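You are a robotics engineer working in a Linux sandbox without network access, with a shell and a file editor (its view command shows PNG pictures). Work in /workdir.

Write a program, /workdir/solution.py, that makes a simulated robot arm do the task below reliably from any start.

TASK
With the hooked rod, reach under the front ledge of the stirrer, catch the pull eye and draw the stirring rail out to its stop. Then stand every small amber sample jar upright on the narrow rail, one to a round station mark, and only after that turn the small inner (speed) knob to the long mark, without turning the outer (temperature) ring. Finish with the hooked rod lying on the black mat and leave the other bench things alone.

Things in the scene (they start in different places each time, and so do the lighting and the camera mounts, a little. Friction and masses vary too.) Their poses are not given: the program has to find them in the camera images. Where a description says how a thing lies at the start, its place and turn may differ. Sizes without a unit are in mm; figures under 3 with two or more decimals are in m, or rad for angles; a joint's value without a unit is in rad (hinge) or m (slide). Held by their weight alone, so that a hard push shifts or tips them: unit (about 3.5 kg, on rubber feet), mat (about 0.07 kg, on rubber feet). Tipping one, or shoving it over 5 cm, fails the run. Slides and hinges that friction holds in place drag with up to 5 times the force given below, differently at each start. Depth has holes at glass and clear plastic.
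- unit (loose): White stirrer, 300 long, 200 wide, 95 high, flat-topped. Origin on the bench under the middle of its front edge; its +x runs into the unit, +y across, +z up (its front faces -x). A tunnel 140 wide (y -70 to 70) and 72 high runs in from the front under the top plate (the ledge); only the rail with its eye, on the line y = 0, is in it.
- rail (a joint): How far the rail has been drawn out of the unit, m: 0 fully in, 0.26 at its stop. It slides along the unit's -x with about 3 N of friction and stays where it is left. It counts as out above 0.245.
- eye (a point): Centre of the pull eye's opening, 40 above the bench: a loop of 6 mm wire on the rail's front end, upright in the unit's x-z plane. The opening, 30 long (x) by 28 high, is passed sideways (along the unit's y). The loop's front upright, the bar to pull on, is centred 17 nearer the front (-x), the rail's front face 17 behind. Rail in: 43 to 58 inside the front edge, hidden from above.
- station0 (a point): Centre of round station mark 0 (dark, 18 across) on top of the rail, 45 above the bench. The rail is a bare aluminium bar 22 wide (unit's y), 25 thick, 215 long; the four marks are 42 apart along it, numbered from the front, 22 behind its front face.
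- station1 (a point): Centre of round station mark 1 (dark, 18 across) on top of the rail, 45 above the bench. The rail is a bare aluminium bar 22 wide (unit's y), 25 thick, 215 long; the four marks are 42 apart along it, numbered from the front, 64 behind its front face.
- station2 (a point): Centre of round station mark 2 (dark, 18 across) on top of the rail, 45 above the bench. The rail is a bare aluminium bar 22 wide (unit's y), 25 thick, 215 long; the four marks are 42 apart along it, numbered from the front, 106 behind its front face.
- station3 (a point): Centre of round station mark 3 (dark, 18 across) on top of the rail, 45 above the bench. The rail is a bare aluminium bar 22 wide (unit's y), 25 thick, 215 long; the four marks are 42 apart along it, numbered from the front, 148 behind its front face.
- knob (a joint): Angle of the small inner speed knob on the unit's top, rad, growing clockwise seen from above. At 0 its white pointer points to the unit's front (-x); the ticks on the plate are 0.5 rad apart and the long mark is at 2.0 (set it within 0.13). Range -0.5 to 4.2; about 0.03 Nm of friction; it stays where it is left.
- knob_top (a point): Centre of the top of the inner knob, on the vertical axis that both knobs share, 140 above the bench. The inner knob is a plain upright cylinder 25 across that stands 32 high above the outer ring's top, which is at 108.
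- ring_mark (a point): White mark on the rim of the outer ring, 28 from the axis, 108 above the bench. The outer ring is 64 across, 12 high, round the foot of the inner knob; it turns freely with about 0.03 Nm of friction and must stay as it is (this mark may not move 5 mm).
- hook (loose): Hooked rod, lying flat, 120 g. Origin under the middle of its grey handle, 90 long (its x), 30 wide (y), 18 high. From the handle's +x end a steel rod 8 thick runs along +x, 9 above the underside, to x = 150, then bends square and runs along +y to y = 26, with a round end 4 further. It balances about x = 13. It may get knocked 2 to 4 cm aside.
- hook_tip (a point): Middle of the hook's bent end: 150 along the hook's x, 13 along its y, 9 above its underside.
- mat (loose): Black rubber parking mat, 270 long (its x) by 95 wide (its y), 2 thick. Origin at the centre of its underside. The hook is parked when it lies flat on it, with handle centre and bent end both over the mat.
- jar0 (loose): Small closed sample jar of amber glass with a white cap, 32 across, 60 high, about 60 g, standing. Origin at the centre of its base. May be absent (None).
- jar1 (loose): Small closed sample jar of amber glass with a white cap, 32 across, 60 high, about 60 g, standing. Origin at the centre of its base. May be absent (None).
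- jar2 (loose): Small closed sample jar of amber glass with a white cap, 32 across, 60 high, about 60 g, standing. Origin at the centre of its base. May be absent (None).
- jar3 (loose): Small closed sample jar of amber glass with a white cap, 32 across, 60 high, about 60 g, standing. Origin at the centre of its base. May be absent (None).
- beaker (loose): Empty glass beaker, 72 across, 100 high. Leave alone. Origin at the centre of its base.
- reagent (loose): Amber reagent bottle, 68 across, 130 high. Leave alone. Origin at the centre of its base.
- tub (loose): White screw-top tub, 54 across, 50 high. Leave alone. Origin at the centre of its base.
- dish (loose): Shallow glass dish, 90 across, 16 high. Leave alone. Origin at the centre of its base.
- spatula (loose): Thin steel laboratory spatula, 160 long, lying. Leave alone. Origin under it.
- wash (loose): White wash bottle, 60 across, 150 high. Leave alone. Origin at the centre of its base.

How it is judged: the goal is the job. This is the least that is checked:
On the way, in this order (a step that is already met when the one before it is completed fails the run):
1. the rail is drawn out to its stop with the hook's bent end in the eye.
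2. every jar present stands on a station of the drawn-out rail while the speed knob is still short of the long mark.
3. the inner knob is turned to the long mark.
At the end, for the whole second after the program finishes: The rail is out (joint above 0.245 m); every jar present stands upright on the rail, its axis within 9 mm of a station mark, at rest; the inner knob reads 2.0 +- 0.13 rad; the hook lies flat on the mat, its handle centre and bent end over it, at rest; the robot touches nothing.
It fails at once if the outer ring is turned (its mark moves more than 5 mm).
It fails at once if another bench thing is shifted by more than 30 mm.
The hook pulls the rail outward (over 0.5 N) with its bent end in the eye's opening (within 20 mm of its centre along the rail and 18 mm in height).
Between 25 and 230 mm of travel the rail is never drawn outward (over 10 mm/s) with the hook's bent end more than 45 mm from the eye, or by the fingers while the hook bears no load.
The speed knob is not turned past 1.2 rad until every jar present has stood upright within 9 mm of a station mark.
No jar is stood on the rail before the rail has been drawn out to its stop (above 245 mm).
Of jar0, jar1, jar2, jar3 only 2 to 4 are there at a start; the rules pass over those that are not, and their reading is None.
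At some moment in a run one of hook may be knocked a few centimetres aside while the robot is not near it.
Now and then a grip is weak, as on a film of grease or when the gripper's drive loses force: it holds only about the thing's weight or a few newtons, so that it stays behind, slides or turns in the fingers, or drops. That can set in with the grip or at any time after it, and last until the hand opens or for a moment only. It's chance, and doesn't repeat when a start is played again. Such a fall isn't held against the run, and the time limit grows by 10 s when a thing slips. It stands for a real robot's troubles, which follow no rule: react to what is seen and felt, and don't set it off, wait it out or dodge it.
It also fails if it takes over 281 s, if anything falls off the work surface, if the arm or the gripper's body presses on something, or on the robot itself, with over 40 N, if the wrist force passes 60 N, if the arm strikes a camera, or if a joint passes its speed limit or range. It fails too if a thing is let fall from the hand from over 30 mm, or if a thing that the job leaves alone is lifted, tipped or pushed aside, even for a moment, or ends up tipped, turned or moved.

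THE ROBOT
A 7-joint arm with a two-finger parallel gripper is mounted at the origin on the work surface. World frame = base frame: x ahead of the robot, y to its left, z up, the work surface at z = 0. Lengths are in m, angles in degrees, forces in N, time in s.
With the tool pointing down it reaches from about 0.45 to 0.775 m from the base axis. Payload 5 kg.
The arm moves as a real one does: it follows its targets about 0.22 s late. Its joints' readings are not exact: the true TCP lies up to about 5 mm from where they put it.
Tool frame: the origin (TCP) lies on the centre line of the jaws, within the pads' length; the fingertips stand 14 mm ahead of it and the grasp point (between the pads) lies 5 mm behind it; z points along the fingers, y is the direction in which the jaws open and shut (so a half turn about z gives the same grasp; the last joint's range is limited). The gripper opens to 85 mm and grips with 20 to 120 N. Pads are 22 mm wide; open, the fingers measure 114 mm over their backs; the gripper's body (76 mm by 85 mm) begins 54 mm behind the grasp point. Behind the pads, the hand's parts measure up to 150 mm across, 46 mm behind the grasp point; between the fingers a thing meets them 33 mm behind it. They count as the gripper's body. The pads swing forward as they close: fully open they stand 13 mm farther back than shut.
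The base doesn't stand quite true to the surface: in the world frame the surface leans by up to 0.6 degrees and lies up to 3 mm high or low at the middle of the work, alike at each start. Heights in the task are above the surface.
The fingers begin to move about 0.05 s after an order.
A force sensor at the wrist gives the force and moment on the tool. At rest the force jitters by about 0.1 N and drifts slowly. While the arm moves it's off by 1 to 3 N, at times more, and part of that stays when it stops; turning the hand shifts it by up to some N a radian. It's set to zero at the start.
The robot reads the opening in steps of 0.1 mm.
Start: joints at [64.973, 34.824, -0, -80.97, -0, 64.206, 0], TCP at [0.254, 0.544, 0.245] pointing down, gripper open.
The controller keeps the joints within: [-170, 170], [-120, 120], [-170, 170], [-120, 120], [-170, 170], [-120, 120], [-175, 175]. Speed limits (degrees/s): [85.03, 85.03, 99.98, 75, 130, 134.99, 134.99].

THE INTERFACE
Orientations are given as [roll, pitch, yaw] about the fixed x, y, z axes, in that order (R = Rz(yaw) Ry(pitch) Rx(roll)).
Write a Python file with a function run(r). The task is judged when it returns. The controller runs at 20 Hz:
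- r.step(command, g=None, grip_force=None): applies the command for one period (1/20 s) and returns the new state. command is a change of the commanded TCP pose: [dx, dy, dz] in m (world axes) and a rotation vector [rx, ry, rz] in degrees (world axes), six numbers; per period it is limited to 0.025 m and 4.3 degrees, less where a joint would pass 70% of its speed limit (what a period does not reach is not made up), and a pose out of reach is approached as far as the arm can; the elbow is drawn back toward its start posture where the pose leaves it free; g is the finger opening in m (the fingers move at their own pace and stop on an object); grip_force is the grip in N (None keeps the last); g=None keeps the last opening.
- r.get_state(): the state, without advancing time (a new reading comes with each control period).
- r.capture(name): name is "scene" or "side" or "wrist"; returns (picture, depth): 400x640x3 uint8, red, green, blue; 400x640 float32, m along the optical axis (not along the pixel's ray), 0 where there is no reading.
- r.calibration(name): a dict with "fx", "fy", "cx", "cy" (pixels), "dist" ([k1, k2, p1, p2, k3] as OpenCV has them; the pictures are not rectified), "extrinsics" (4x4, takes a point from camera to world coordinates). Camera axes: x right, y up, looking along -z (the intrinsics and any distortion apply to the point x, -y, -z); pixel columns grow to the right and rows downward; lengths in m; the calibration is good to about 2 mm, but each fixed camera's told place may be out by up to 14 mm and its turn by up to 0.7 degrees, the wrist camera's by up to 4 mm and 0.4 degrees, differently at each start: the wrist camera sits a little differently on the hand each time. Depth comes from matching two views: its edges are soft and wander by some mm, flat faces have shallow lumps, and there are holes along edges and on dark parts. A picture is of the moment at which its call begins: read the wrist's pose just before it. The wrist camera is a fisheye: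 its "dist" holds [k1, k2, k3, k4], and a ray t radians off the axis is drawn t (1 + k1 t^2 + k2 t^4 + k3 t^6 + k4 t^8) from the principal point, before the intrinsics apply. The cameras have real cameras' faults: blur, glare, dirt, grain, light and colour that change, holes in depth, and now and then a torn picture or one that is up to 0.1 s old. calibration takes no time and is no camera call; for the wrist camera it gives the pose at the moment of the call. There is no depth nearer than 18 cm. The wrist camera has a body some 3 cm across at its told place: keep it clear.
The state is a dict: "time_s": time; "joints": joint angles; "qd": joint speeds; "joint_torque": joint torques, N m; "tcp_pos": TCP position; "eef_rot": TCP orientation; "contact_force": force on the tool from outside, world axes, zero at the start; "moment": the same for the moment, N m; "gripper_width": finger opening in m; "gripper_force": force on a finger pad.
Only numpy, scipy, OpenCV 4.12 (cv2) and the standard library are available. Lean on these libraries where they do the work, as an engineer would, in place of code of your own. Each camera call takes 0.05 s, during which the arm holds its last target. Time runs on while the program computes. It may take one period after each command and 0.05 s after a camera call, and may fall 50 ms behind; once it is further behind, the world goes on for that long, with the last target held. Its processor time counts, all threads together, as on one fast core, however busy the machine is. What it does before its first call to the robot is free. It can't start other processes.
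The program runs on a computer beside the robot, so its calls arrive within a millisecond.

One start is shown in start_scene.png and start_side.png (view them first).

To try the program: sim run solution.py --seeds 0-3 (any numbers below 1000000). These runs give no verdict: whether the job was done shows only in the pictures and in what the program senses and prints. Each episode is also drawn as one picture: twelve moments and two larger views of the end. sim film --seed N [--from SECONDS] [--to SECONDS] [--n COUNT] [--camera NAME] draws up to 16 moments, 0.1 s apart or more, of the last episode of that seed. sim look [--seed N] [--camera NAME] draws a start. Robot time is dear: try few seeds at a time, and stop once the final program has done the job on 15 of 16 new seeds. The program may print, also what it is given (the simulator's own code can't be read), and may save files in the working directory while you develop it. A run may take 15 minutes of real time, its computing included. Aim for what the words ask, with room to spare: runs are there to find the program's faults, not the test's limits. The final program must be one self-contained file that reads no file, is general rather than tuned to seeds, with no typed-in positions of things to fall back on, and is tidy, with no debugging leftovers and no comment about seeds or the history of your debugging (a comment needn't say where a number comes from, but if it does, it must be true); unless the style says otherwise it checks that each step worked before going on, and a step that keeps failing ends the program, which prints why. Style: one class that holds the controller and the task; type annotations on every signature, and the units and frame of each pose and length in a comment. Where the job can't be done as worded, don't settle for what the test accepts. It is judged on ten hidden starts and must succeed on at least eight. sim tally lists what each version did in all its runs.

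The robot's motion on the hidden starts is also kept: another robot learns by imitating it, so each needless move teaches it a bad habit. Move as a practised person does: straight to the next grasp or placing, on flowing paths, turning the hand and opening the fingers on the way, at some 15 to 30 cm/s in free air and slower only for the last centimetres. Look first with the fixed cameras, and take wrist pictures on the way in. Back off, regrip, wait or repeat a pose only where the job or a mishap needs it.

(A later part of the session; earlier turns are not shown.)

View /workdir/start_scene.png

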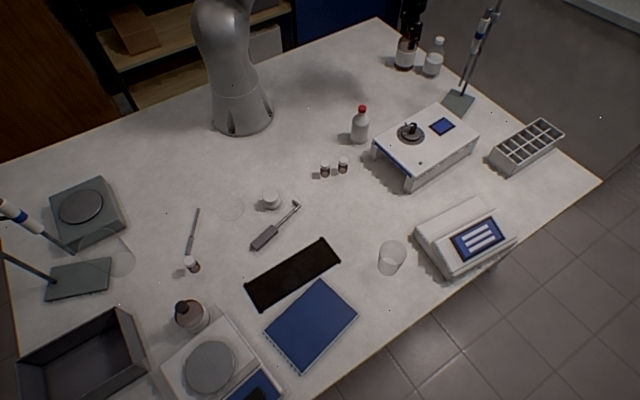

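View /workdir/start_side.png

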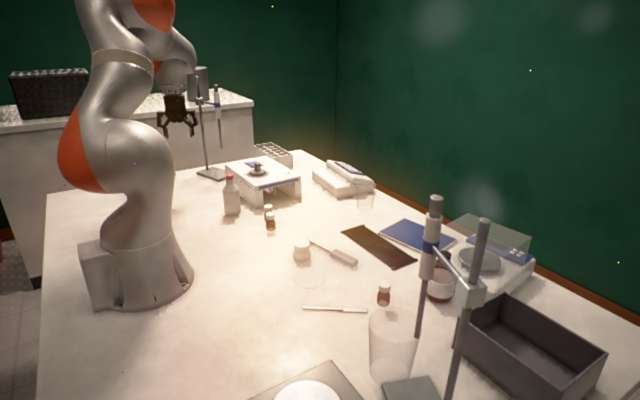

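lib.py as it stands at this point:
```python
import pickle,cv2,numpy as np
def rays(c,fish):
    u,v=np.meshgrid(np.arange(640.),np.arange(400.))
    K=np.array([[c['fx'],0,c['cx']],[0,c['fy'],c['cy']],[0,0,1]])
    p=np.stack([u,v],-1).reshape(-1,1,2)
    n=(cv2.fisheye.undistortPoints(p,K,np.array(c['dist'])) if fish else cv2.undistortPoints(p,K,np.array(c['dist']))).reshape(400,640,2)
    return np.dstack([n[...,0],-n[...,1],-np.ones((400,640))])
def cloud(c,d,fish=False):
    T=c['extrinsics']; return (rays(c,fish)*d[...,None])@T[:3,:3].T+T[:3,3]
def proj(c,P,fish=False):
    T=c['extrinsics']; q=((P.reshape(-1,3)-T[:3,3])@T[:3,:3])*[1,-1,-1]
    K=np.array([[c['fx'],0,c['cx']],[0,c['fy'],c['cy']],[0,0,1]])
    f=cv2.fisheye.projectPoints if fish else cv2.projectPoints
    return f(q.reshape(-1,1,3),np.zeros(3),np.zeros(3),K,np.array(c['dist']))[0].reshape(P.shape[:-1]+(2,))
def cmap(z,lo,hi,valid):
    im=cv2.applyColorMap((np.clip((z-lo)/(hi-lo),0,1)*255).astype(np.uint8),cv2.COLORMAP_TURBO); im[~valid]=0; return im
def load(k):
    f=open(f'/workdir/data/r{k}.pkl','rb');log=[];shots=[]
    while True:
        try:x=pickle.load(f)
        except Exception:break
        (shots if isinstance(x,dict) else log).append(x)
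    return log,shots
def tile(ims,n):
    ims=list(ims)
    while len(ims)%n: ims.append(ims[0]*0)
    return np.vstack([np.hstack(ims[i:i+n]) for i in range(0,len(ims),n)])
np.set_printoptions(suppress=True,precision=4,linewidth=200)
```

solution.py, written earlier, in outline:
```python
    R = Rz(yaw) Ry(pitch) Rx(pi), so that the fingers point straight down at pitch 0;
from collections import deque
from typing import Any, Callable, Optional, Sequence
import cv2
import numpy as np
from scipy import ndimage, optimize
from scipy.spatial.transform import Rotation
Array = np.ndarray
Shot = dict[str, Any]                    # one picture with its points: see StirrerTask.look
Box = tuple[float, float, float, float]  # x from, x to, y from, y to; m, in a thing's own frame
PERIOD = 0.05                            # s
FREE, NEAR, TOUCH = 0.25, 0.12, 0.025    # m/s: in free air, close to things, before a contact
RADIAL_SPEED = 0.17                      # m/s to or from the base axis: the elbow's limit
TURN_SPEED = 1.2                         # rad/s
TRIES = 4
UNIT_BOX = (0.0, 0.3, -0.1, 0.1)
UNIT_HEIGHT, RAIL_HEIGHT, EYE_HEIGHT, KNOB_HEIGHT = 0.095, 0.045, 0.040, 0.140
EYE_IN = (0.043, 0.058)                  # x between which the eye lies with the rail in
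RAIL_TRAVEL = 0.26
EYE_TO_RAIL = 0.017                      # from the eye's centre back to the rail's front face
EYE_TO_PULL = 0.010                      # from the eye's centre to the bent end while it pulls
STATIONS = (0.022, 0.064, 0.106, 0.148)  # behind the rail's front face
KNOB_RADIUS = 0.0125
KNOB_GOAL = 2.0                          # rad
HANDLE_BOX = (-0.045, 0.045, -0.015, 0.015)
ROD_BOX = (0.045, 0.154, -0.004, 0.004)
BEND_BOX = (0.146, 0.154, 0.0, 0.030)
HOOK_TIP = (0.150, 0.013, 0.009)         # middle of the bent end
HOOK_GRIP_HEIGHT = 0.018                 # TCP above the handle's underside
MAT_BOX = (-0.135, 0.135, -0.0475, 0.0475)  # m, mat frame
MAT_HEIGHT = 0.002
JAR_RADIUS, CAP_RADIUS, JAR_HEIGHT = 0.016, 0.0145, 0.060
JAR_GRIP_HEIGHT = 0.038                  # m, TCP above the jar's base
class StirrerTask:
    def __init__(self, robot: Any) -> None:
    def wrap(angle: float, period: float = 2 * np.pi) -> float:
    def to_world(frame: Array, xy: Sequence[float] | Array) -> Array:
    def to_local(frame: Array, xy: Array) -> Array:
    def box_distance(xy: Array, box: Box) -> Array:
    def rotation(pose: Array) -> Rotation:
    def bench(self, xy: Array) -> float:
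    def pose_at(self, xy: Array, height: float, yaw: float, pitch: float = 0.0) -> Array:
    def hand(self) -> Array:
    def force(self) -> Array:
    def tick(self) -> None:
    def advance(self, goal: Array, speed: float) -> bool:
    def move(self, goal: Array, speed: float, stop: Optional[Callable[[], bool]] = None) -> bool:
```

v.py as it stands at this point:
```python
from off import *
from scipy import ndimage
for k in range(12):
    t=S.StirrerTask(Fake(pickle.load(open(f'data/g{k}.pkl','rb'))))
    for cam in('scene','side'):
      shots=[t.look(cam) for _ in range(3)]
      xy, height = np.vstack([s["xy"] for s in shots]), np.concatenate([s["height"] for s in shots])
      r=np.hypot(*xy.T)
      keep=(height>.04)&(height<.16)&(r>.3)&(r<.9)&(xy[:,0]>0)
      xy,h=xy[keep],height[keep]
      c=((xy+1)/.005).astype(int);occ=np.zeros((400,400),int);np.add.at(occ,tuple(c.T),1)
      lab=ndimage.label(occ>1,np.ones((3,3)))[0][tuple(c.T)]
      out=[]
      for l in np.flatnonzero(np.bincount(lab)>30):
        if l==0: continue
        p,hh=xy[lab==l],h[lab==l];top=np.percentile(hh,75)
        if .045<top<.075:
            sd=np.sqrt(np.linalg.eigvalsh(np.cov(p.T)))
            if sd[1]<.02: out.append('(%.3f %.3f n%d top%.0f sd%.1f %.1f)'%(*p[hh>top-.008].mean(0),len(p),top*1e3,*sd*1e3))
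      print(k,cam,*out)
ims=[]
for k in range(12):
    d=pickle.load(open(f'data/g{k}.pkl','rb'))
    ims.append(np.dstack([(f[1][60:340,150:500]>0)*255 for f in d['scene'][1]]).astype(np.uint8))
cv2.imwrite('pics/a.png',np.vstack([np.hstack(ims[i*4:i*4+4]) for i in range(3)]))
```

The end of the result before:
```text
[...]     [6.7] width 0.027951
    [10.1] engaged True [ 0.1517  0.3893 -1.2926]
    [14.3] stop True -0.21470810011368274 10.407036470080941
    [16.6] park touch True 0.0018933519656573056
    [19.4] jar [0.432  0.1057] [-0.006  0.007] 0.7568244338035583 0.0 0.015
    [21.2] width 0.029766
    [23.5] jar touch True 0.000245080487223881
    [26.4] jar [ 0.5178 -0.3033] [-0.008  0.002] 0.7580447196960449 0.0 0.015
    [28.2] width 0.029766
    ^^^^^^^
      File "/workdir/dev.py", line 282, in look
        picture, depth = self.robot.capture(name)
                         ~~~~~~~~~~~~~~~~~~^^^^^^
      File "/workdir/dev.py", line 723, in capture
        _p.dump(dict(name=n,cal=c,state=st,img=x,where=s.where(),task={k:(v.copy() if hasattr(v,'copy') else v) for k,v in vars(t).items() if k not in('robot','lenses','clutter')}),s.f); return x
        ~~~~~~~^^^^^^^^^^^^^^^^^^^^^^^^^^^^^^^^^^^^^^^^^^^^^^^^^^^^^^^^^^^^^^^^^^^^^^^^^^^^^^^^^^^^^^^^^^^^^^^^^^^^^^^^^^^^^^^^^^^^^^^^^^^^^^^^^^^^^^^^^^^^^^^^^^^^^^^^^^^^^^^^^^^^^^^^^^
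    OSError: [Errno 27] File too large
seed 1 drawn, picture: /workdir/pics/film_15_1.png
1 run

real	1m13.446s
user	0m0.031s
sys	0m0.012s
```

```bash
cd /workdir; ls -la data/r0.pkl; cat > v.py <<'E'
from lib import *
import solution as S
log,shots=load(0)
U=shots[-1]['task']['unit'];inw=np.array([np.cos(U[2]),np.sin(U[2]),0]);ac=np.array([-inw[1],inw[0],0])
for st,sent,g,w in log:
    t=st['time_s']
    if 9.2<t<11.6 or 13<t<14.8 or 16<t<17 or 23<t<24 or 6<t<7.3:
        l=S.StirrerTask.to_local(U,st['tcp_pos'][:2]);f=st['contact_force'];e=sent[:3]-st['tcp_pos']
        print('%.2f tip %.1f %.1f z %.1f  lag %.1f %.1f %.1f F %.1f %.1f %.1f w %.1f gf %.0f'%(t,l[0]*1e3+135,l[1]*1e3+13,st['tcp_pos'][2]*1e3,e@inw*1e3,e@ac*1e3,e[2]*1e3,f@inw,f@ac,f[2],st['gripper_width']*1e3,st['gripper_force']),w[1:3])
ims=[cv2.putText(np.clip(s['img'][0][...,::-1]*(150/np.percentile(s['img'][0],70)),0,255).astype(np.uint8),'%.1f'%s['state']['time_s'],(5,20),0,.7,(0,0,255),2) for s in shots if s['name']=='wrist' and s['state']['time_s']>4.5]
cv2.imwrite('pics/a.png',tile([cv2.resize(i,(480,300),interpolation=cv2.INTER_AREA) for i in ims],4))
E
python3 v.py
```

View /workdir/pics/a.png

```text
-rw-r--r-- 1 agent agent 67108864 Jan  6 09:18 data/r0.pkl
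6.03 tip -260.6 22.3 z 32.5  lag 0.0 0.0 -9.7 F 0.1 -0.4 -0.6 w 55.1 gf 0 ['settle', 'pick_hook']
6.08 tip -260.5 22.3 z 29.3  lag 0.0 0.0 -7.7 F -0.1 -0.5 0.0 w 55.1 gf 0 ['settle', 'pick_hook']
6.12 tip -260.5 22.3 z 26.7  lag 0.0 -0.0 -5.8 F 0.5 -0.3 -0.7 w 55.1 gf 0 ['settle', 'pick_hook']
6.17 tip -260.5 22.4 z 24.8  lag -0.0 -0.0 -3.8 F 0.3 0.1 -0.5 w 55.1 gf 0 ['settle', 'pick_hook']
6.22 tip -260.5 22.4 z 23.4  lag -0.0 -0.0 -2.5 F 0.7 -0.1 -0.3 w 55.1 gf 0 ['settle', 'pick_hook']
6.28 tip -260.5 22.4 z 22.5  lag -0.0 -0.0 -1.6 F 0.4 0.0 -0.1 w 55.1 gf 0 ['settle', 'pick_hook']
6.33 tip -260.5 22.4 z 21.9  lag -0.0 -0.0 -1.0 F 0.5 0.0 -0.3 w 55.1 gf 0 ['settle', 'pick_hook']
6.38 tip -260.5 22.4 z 21.5  lag -0.0 -0.0 -0.6 F 0.5 0.2 -0.1 w 55.1 gf 0 ['grip', 'pick_hook']
6.42 tip -260.5 22.3 z 21.3  lag -0.0 -0.0 -0.4 F 0.6 -0.2 -0.1 w 49.1 gf 0 ['grip', 'pick_hook']
6.47 tip -260.5 22.3 z 21.2  lag -0.0 -0.0 -0.2 F 0.4 -0.2 -0.2 w 41.7 gf 0 ['grip', 'pick_hook']
6.53 tip -260.5 22.3 z 21.1  lag -0.0 -0.0 -0.2 F 0.2 -0.2 -0.1 w 34.2 gf 0 ['grip', 'pick_hook']
6.58 tip -260.5 22.3 z 21.2  lag 0.0 0.1 -0.3 F 4.2 9.3 29.4 w 28.0 gf 79 ['grip', 'pick_hook']
6.62 tip -260.6 22.1 z 21.4  lag 0.1 0.2 -0.4 F 1.7 2.7 15.8 w 28.0 gf 79 ['grip', 'pick_hook']
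6.67 tip -260.6 22.1 z 21.4  lag 0.1 0.2 -0.4 F 1.4 2.8 16.2 w 28.0 gf 79 ['grip', 'pick_hook']
6.78 tip -260.6 22.1 z 21.4  lag 0.1 0.2 -0.4 F 1.5 2.9 16.8 w 28.0 gf 79 ['advance', 'move']
6.83 tip -260.6 22.2 z 21.4  lag 0.1 0.2 0.7 F 1.2 1.9 11.1 w 28.0 gf 78 ['advance', 'move']
6.88 tip -260.6 22.2 z 21.6  lag 0.0 0.1 2.9 F 0.5 -0.1 -1.9 w 28.0 gf 79 ['advance', 'move']
6.92 tip -260.5 22.4 z 22.3  lag -0.0 -0.1 5.8 F 0.5 -0.1 -2.1 w 28.0 gf 79 ['advance', 'move']
6.97 tip -260.5 22.4 z 24.0  lag -0.0 -0.1 8.9 F 0.6 -0.1 -1.8 w 28.0 gf 79 ['advance', 'move']
7.03 tip -260.5 22.5 z 26.6  lag -0.1 -0.1 12.3 F 0.2 -0.2 -2.0 w 28.0 gf 79 ['advance', 'move']
7.08 tip -260.5 22.4 z 30.2  lag -0.0 -0.1 13.5 F 0.3 -0.1 -1.2 w 28.0 gf 79 ['advance', 'move']
7.12 tip -260.3 22.3 z 34.2  lag 2.2 -0.5 13.1 F 0.3 0.1 -0.7 w 28.0 gf 79 ['advance', 'move']
7.17 tip -259.7 22.1 z 38.3  lag 6.5 -1.4 11.4 F -0.4 0.4 -1.1 w 28.0 gf 79 ['advance', 'move']
7.22 tip -257.8 21.7 z 41.9  lag 11.9 -2.5 9.0 F -1.6 0.2 -1.2 w 28.0 gf 79 ['advance', 'move']
7.28 tip -254.3 20.9 z 44.8  lag 18.2 -3.9 6.0 F -2.1 -0.0 -0.7 w 28.0 gf 79 ['advance', 'move']
9.22 tip 50.6 -27.8 z 49.9  lag 0.9 1.0 0.0 F 0.5 -0.9 -1.0 w 28.0 gf 79 ['advance', 'move']
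9.28 tip 50.9 -27.5 z 49.9  lag 0.6 1.9 0.0 F 0.7 -0.5 -1.2 w 28.0 gf 79 ['advance', 'move']
9.32 tip 51.1 -26.9 z 49.9  lag 0.4 2.9 0.0 F 0.6 -0.5 -0.9 w 28.0 gf 79 ['advance', 'move']
9.38 tip 51.3 -26.0 z 49.8  lag 0.2 4.0 0.1 F 0.0 -0.4 -1.2 w 28.0 gf 79 ['advance', 'move']
9.43 tip 51.3 -24.8 z 49.8  lag 0.2 4.8 0.1 F 0.6 -0.5 -1.3 w 28.0 gf 79 ['advance', 'move']
9.47 tip 51.4 -23.4 z 49.9  lag 0.1 5.4 0.1 F 0.3 -0.6 -1.2 w 28.0 gf 79 ['advance', 'move']
9.53 tip 51.4 -21.7 z 49.9  lag 0.1 5.7 0.0 F 0.5 -0.4 -1.3 w 28.0 gf 79 ['advance', 'move']
9.57 tip 51.5 -19.9 z 49.9  lag 0.0 5.9 0.1 F 0.9 -0.7 -0.7 w 28.0 gf 79 ['advance', 'move']
9.62 tip 51.5 -18.1 z 49.9  lag 0.0 6.1 0.0 F 0.3 -0.5 -0.8 w 28.0 gf 79 ['advance', 'move']
9.68 tip 51.5 -16.2 z 49.9  lag 0.0 6.2 0.0 F 0.5 -0.9 -1.2 w 28.0 gf 79 ['advance', 'move']
9.72 tip 51.5 -14.2 z 49.9  lag 0.0 6.2 0.0 F 0.3 -0.7 -1.2 w 28.0 gf 79 ['advance', 'move']
9.78 tip 51.5 -12.3 z 49.9  lag 0.0 6.3 0.0 F 0.4 0.0 -0.7 w 28.0 gf 79 ['advance', 'move']
9.82 tip 51.5 -10.3 z 49.9  lag -0.0 6.3 0.0 F 0.5 -0.5 -1.0 w 28.0 gf 79 ['advance', 'move']
9.88 tip 51.5 -8.3 z 49.9  lag -0.0 5.9 0.0 F 0.4 -0.3 -1.0 w 28.0 gf 79 ['settle', 'draw_rail']
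9.93 tip 51.5 -6.5 z 49.9  lag -0.0 5.3 0.0 F 0.5 0.0 -1.3 w 28.0 gf 79 ['settle', 'draw_rail']
9.97 tip 51.5 -4.8 z 49.9  lag -0.0 4.4 0.0 F 0.4 -0.0 -1.6 w 28.0 gf 79 ['settle', 'draw_rail']
10.03 tip 51.5 -3.4 z 49.9  lag -0.0 3.4 0.0 F 0.3 -0.2 -1.2 w 28.0 gf 79 ['settle', 'draw_rail']
10.07 tip 51.5 -2.2 z 49.9  lag -0.0 2.2 0.0 F 0.3 -0.5 -1.1 w 28.0 gf 79 ['settle', 'draw_rail']
10.18 tip 51.5 -0.9 z 49.9  lag -0.0 0.9 0.0 F 0.4 -0.5 -0.9 w 28.0 gf 79 ['advance', 'move']
10.22 tip 51.5 -0.6 z 49.9  lag -0.5 0.6 0.0 F 0.4 -0.6 -1.1 w 28.0 gf 79 ['advance', 'move']
10.28 tip 51.3 -0.4 z 49.9  lag -1.3 0.4 0.0 F 0.3 -0.6 -1.3 w 28.0 gf 79 ['advance', 'move']
10.32 tip 50.9 -0.2 z 49.9  lag -2.4 0.2 0.0 F 0.5 -0.6 -0.9 w 28.0 gf 79 ['advance', 'move']
10.38 tip 50.2 -0.1 z 49.9  lag -3.7 0.1 0.0 F 0.7 -0.7 -1.0 w 28.0 gf 79 ['advance', 'move']
10.47 tip 47.7 -0.0 z 49.9  lag -3.7 0.0 0.0 F 0.3 -0.8 -1.2 w 28.0 gf 79 ['advance', 'move']
10.53 tip 46.4 -0.0 z 49.9  lag -4.9 0.0 0.0 F 0.6 -0.4 -1.2 w 28.0 gf 79 ['advance', 'move']
10.57 tip 44.9 0.0 z 49.9  lag -5.9 -0.0 0.0 F 0.9 -0.4 -1.5 w 28.0 gf 79 ['advance', 'move']
10.62 tip 43.1 0.0 z 49.9  lag -6.6 -0.0 0.0 F 0.4 -0.9 -1.7 w 28.0 gf 79 ['advance', 'move']
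10.68 tip 41.4 0.0 z 49.9  lag -7.4 -0.0 0.0 F 6.1 0.0 -1.5 w 28.0 gf 79 ['advance', 'move']
10.78 tip 37.1 0.0 z 49.9  lag -5.6 -0.0 0.0 F 5.6 0.1 -1.4 w 28.0 gf 79 ['advance', 'move']
10.82 tip 35.3 0.0 z 49.9  lag -6.3 -0.0 0.0 F 6.3 -0.0 -1.3 w 28.0 gf 79 ['advance', 'move']
10.88 tip 33.4 0.0 z 49.9  lag -6.9 -0.0 0.0 F 6.2 -0.3 -1.3 w 28.0 gf 79 ['advance', 'move']
10.93 tip 31.4 0.0 z 49.9  lag -7.4 -0.0 0.0 F 6.0 -0.4 -1.5 w 28.0 gf 79 ['advance', 'move']
10.97 tip 29.3 0.0 z 49.9  lag -7.8 -0.0 0.0 F 6.1 -0.4 -0.9 w 28.0 gf 79 ['advance', 'move']
11.07 tip 24.8 0.0 z 49.9  lag -5.6 -0.0 0.0 F 5.5 0.2 -1.0 w 28.0 gf 79 ['advance', 'move']
11.12 tip 22.9 0.0 z 49.9  lag -6.7 -0.0 0.0 F 6.0 -0.3 -1.7 w 28.0 gf 79 ['advance', 'move']
11.18 tip 20.9 0.0 z 49.9  lag -8.4 -0.0 0.0 F 6.3 -0.1 -1.0 w 28.0 gf 79 ['advance', 'move']
11.22 tip 18.5 0.0 z 49.9  lag -10.4 -0.0 0.0 F 6.6 -0.0 -1.4 w 28.0 gf 79 ['advance', 'move']
11.28 tip 15.5 0.0 z 49.9  lag -12.5 -0.0 0.1 F 7.1 -0.1 -1.4 w 28.0 gf 79 ['advance', 'move']
11.38 tip 7.8 0.0 z 49.9  lag -10.8 -0.0 0.1 F 5.6 -0.3 -1.0 w 28.0 gf 79 ['advance', 'move']
11.43 tip 4.0 0.0 z 49.9  lag -13.0 -0.0 0.1 F 6.3 0.1 -1.8 w 28.0 gf 79 ['advance', 'move']
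11.47 tip 0.1 0.0 z 49.9  lag -15.1 -0.0 0.1 F 6.5 -0.1 -1.8 w 28.0 gf 79 ['advance', 'move']
11.53 tip -4.3 -0.0 z 50.0  lag -16.7 0.0 0.1 F 6.4 0.1 -1.7 w 28.0 gf 79 ['advance', 'move']
11.57 tip -9.3 -0.0 z 50.0  lag -17.7 0.0 0.1 F 6.7 0.5 -1.4 w 28.0 gf 79 ['advance', 'move']
13.03 tip -153.7 -0.0 z 50.5  lag -17.3 0.0 0.2 F 7.0 0.5 -1.0 w 28.0 gf 79 ['advance', 'move']
13.07 tip -158.9 -0.0 z 50.6  lag -18.1 0.0 0.2 F 7.3 0.2 -1.4 w 28.0 gf 79 ['advance', 'move']
13.18 tip -169.7 -0.0 z 50.6  lag -13.3 0.0 0.1 F 5.7 0.3 -0.9 w 28.0 gf 79 ['advance', 'move']
13.22 tip -174.3 -0.0 z 50.6  lag -14.5 0.0 0.2 F 6.1 -0.3 -1.2 w 28.0 gf 79 ['advance', 'move']
13.28 tip -178.7 0.0 z 50.6  lag -14.9 -0.0 0.2 F 6.8 -0.3 -1.4 w 28.0 gf 79 ['advance', 'move']
13.32 tip -183.2 0.0 z 50.6  lag -14.2 -0.0 0.2 F 6.6 -0.2 -1.6 w 28.0 gf 79 ['advance', 'move']
13.38 tip -187.5 0.0 z 50.7  lag -12.7 -0.0 0.2 F 6.2 0.1 -1.2 w 28.0 gf 79 ['advance', 'move']
13.43 tip -191.4 0.0 z 50.7  lag -10.6 -0.0 0.2 F 5.2 0.1 -1.6 w 28.0 gf 79 ['advance', 'move']
13.47 tip -194.7 0.1 z 50.7  lag -8.3 -0.1 0.2 F 5.1 0.5 -1.1 w 28.0 gf 79 ['advance', 'move']
13.53 tip -197.4 0.1 z 50.7  lag -6.6 -0.1 0.2 F 5.4 0.0 -1.8 w 28.0 gf 79 ['advance', 'move']
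13.57 tip -199.4 0.1 z 50.7  lag -5.6 -0.1 0.2 F 5.3 0.3 -1.5 w 28.0 gf 79 ['advance', 'move']
13.62 tip -201.1 0.1 z 50.8  lag -4.9 -0.1 0.2 F 5.5 -0.2 -1.5 w 28.0 gf 79 ['advance', 'move']
13.68 tip -202.6 0.1 z 50.8  lag -4.4 -0.1 0.2 F 5.5 -0.1 -1.4 w 28.0 gf 79 ['advance', 'move']
13.72 tip -203.9 0.1 z 50.8  lag -4.1 -0.1 0.2 F 5.8 0.0 -1.8 w 28.0 gf 79 ['advance', 'move']
13.78 tip -205.1 0.1 z 50.8  lag -3.9 -0.1 0.2 F 5.7 -0.3 -1.7 w 28.0 gf 79 ['advance', 'move']
13.82 tip -206.2 0.1 z 50.8  lag -3.8 -0.1 0.2 F 5.8 -0.4 -2.0 w 28.0 gf 79 ['advance', 'move']
13.88 tip -207.3 0.1 z 50.8  lag -3.7 -0.1 0.2 F 5.7 -0.3 -1.5 w 28.0 gf 79 ['advance', 'move']
13.93 tip -208.3 0.1 z 50.9  lag -3.7 -0.1 0.2 F 6.0 0.1 -1.9 w 28.0 gf 79 ['advance', 'move']
13.97 tip -209.3 0.1 z 50.9  lag -3.7 -0.1 0.2 F 5.8 -0.1 -1.4 w 28.0 gf 79 ['advance', 'move']
14.03 tip -210.3 0.1 z 50.9  lag -3.7 -0.1 0.2 F 5.6 -0.1 -1.8 w 28.0 gf 79 ['advance', 'move']
14.07 tip -211.4 0.1 z 50.9  lag -3.6 -0.1 0.2 F 6.0 -0.1 -1.4 w 28.0 gf 79 ['advance', 'move']
14.12 tip -212.4 0.1 z 50.9  lag -3.6 -0.1 0.2 F 5.9 -0.1 -1.5 w 28.0 gf 79 ['advance', 'move']
14.18 tip -213.4 0.1 z 50.9  lag -3.6 -0.1 0.2 F 5.9 -0.2 -1.2 w 28.0 gf 79 ['advance', 'move']
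14.22 tip -214.3 0.1 z 51.0  lag -3.7 -0.1 0.2 F 13.3 -0.1 -1.6 w 28.0 gf 79 ['advance', 'move']
14.28 tip -214.7 0.2 z 50.9  lag -4.3 -0.2 0.2 F 16.6 0.1 -1.9 w 27.8 gf 79 ['halt', 'move']
14.32 tip -215.3 0.2 z 50.9  lag 1.1 -0.0 0.0 F 12.7 -0.1 -1.8 w 27.8 gf 79 ['advance', 'move']
14.38 tip -215.2 0.1 z 50.9  lag 1.5 -0.0 0.1 F 9.9 -0.1 -1.6 w 27.8 gf 79 ['advance', 'move']
14.43 tip -214.9 0.1 z 50.9  lag 2.1 -0.0 0.0 F 4.8 -0.6 -1.7 w 27.8 gf 79 ['advance', 'move']
14.47 tip -214.4 0.1 z 50.9  lag 3.1 -0.0 0.0 F 0.9 -0.2 -1.5 w 27.8 gf 79 ['advance', 'move']
14.53 tip -213.6 0.1 z 50.9  lag 3.9 -0.1 0.0 F 0.4 -0.1 -1.3 w 27.8 gf 79 ['advance', 'move']
14.57 tip -212.5 0.1 z 50.9  lag 4.2 -0.8 0.0 F 0.7 -0.2 -1.3 w 27.8 gf 79 ['advance', 'move']
14.62 tip -211.2 -0.2 z 50.9  lag 4.0 -2.2 0.0 F 0.7 -0.2 -1.2 w 27.8 gf 79 ['advance', 'move']
14.68 tip -210.0 -0.8 z 50.9  lag 3.2 -4.0 0.0 F 0.7 -0.2 -1.3 w 27.8 gf 79 ['advance', 'move']
14.72 tip -208.9 -2.0 z 50.9  lag 2.2 -6.0 0.0 F 0.6 0.2 -1.1 w 27.8 gf 79 ['advance', 'move']
14.78 tip -208.2 -3.8 z 50.9  lag 1.5 -8.2 0.0 F 0.6 -0.1 -1.5 w 27.8 gf 79 ['advance', 'move']
16.02 tip -349.6 -73.3 z 42.1  lag -13.7 -2.7 -5.2 F -0.7 -0.3 -0.7 w 27.8 gf 79 ['advance', 'move']
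16.07 tip -354.3 -74.2 z 40.5  lag -9.1 -1.8 -6.3 F -1.4 -0.3 -1.4 w 27.8 gf 79 ['advance', 'move']
16.12 tip -357.5 -74.8 z 38.6  lag -5.8 -1.2 -6.7 F -0.8 -0.4 -1.3 w 27.8 gf 79 ['advance', 'move']
16.18 tip -359.6 -75.2 z 36.6  lag -3.7 -0.8 -6.6 F 0.2 -0.1 -1.0 w 27.8 gf 79 ['advance', 'move']
16.23 tip -361.0 -75.5 z 34.5  lag -2.3 -0.5 -6.1 F 0.2 -0.1 -1.2 w 27.8 gf 79 ['advance', 'move']
16.27 tip -361.8 -75.6 z 32.6  lag -1.5 -0.3 -5.4 F 0.6 -0.5 -1.4 w 27.8 gf 79 ['advance', 'move']
16.32 tip -362.4 -75.7 z 30.8  lag -0.9 -0.2 -4.9 F 0.5 -0.6 -1.2 w 27.8 gf 79 ['advance', 'move']
16.38 tip -362.7 -75.8 z 29.2  lag -0.6 -0.2 -4.5 F 0.0 -0.4 -1.0 w 27.8 gf 79 ['advance', 'move']
16.43 tip -362.9 -75.8 z 27.7  lag -0.4 -0.1 -4.3 F -0.0 -0.6 -1.1 w 27.8 gf 79 ['settle', 'park_hook']
16.48 tip -363.1 -75.9 z 26.3  lag -0.2 -0.1 -3.9 F 0.4 -0.1 -1.5 w 27.8 gf 79 ['settle', 'park_hook']
16.52 tip -363.2 -75.9 z 25.1  lag -0.2 -0.1 -3.4 F 3.3 3.7 22.9 w 28.0 gf 82 ['settle', 'park_hook']
16.57 tip -363.2 -76.0 z 24.8  lag -0.1 0.0 -3.6 F 8.1 13.2 44.2 w 28.0 gf 85 ['halt', 'settle']
16.62 tip -363.2 -76.0 z 24.7  lag 0.0 0.2 0.3 F 9.2 15.9 48.6 w 28.0 gf 85 ['release', 'park_hook']
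16.68 tip -363.3 -76.1 z 24.3  lag 0.1 0.3 0.8 F 0.1 -0.8 -0.8 w 33.9 gf 0 ['release', 'park_hook']
16.73 tip -363.2 -76.0 z 24.1  lag 0.0 0.1 1.0 F 0.5 0.1 -0.1 w 41.1 gf 0 ['release', 'park_hook']
16.77 tip -363.2 -75.9 z 24.3  lag 0.0 0.0 0.8 F 0.2 -0.3 0.1 w 48.6 gf 0 ['release', 'park_hook']
16.82 tip -363.2 -75.9 z 24.5  lag 0.0 0.0 0.5 F 0.3 -0.1 0.2 w 54.6 gf 0 ['release', 'park_hook']
16.88 tip -363.2 -75.9 z 24.7  lag 0.0 0.0 0.3 F 0.4 -0.1 0.1 w 54.9 gf 0 ['advance', 'move']
16.93 tip -363.2 -75.9 z 24.9  lag 0.0 0.0 1.9 F 0.4 -0.3 -0.2 w 55.1 gf 0 ['advance', 'move']
16.98 tip -363.1 -75.8 z 25.6  lag -0.0 -0.0 4.8 F 0.3 -0.1 -0.5 w 55.1 gf 0 ['advance', 'move']
23.02 tip 53.2 13.1 z 94.8  lag 0.0 -0.1 -4.7 F 0.6 -0.2 -0.6 w 29.8 gf 30 ['advance', 'move']
23.07 tip 53.3 13.1 z 93.3  lag 0.0 -0.1 -4.4 F 1.0 -0.3 -0.5 w 29.8 gf 30 ['advance', 'move']
23.12 tip 53.3 13.1 z 91.8  lag 0.0 -0.1 -4.3 F 0.4 -0.2 -0.9 w 29.8 gf 30 ['advance', 'move']
23.18 tip 53.3 13.0 z 90.4  lag 0.0 -0.0 -4.1 F 0.4 -0.7 -0.7 w 29.8 gf 30 ['advance', 'move']
23.23 tip 53.3 13.0 z 89.1  lag 0.0 -0.0 -4.1 F 0.3 -0.9 -0.6 w 29.8 gf 30 ['advance', 'move']
23.27 tip 53.3 13.0 z 87.8  lag 0.0 -0.0 -3.9 F 0.5 -0.4 -0.4 w 29.8 gf 30 ['settle', 'move_jar']
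23.32 tip 53.3 13.0 z 86.6  lag 0.0 -0.0 -3.6 F 0.4 -0.0 -0.6 w 29.8 gf 30 ['settle', 'move_jar']
23.38 tip 53.3 13.0 z 85.4  lag 0.0 -0.0 -3.1 F 0.2 -0.3 -0.5 w 29.8 gf 30 ['settle', 'move_jar']
23.43 tip 53.3 13.0 z 84.5  lag 0.0 -0.0 -2.5 F 0.1 1.7 12.5 w 29.8 gf 31 ['settle', 'move_jar']
23.48 tip 53.3 12.8 z 84.1  lag -0.0 0.2 -2.2 F -0.7 4.1 29.5 w 29.8 gf 33 ['halt', 'settle']
23.52 tip 53.4 12.7 z 83.9  lag -0.1 0.3 0.6 F -0.8 5.1 33.4 w 29.8 gf 33 ['release', 'move_jar']
23.57 tip 53.3 12.8 z 83.7  lag -0.0 0.2 0.8 F 0.6 -0.6 -0.0 w 35.7 gf 0 ['release', 'move_jar']
23.62 tip 53.3 13.0 z 83.7  lag -0.0 0.1 0.8 F 0.4 -0.4 0.1 w 43.0 gf 0 ['release', 'move_jar']
23.68 tip 53.3 13.0 z 83.9  lag -0.0 0.0 0.6 F 0.5 -0.4 0.2 w 49.4 gf 0 ['release', 'move_jar']
23.73 tip 53.3 13.0 z 84.1  lag -0.0 0.0 0.4 F 0.5 -0.4 -0.0 w 50.0 gf 0 ['advance', 'move']
23.77 tip 53.3 13.0 z 84.3  lag 0.0 -0.0 1.9 F 0.5 -0.6 -0.2 w 50.0 gf 0 ['advance', 'move']
23.82 tip 53.3 13.1 z 84.9  lag 0.0 -0.0 4.8 F 0.1 -1.0 -0.6 w 50.0 gf 0 ['advance', 'move']
23.88 tip 53.3 13.1 z 86.4  lag 0.0 -0.1 8.6 F 0.6 -0.4 -0.9 w 50.0 gf 0 ['advance', 'move']
23.93 tip 53.3 13.1 z 88.9  lag 0.0 -0.1 13.0 F 0.3 -0.5 -1.2 w 50.0 gf 0 ['advance', 'move']
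23.98 tip 53.3 13.1 z 92.8  lag 0.0 -0.1 17.9 F 1.0 -0.9 -1.0 w 50.0 gf 0 ['advance', 'move']
```

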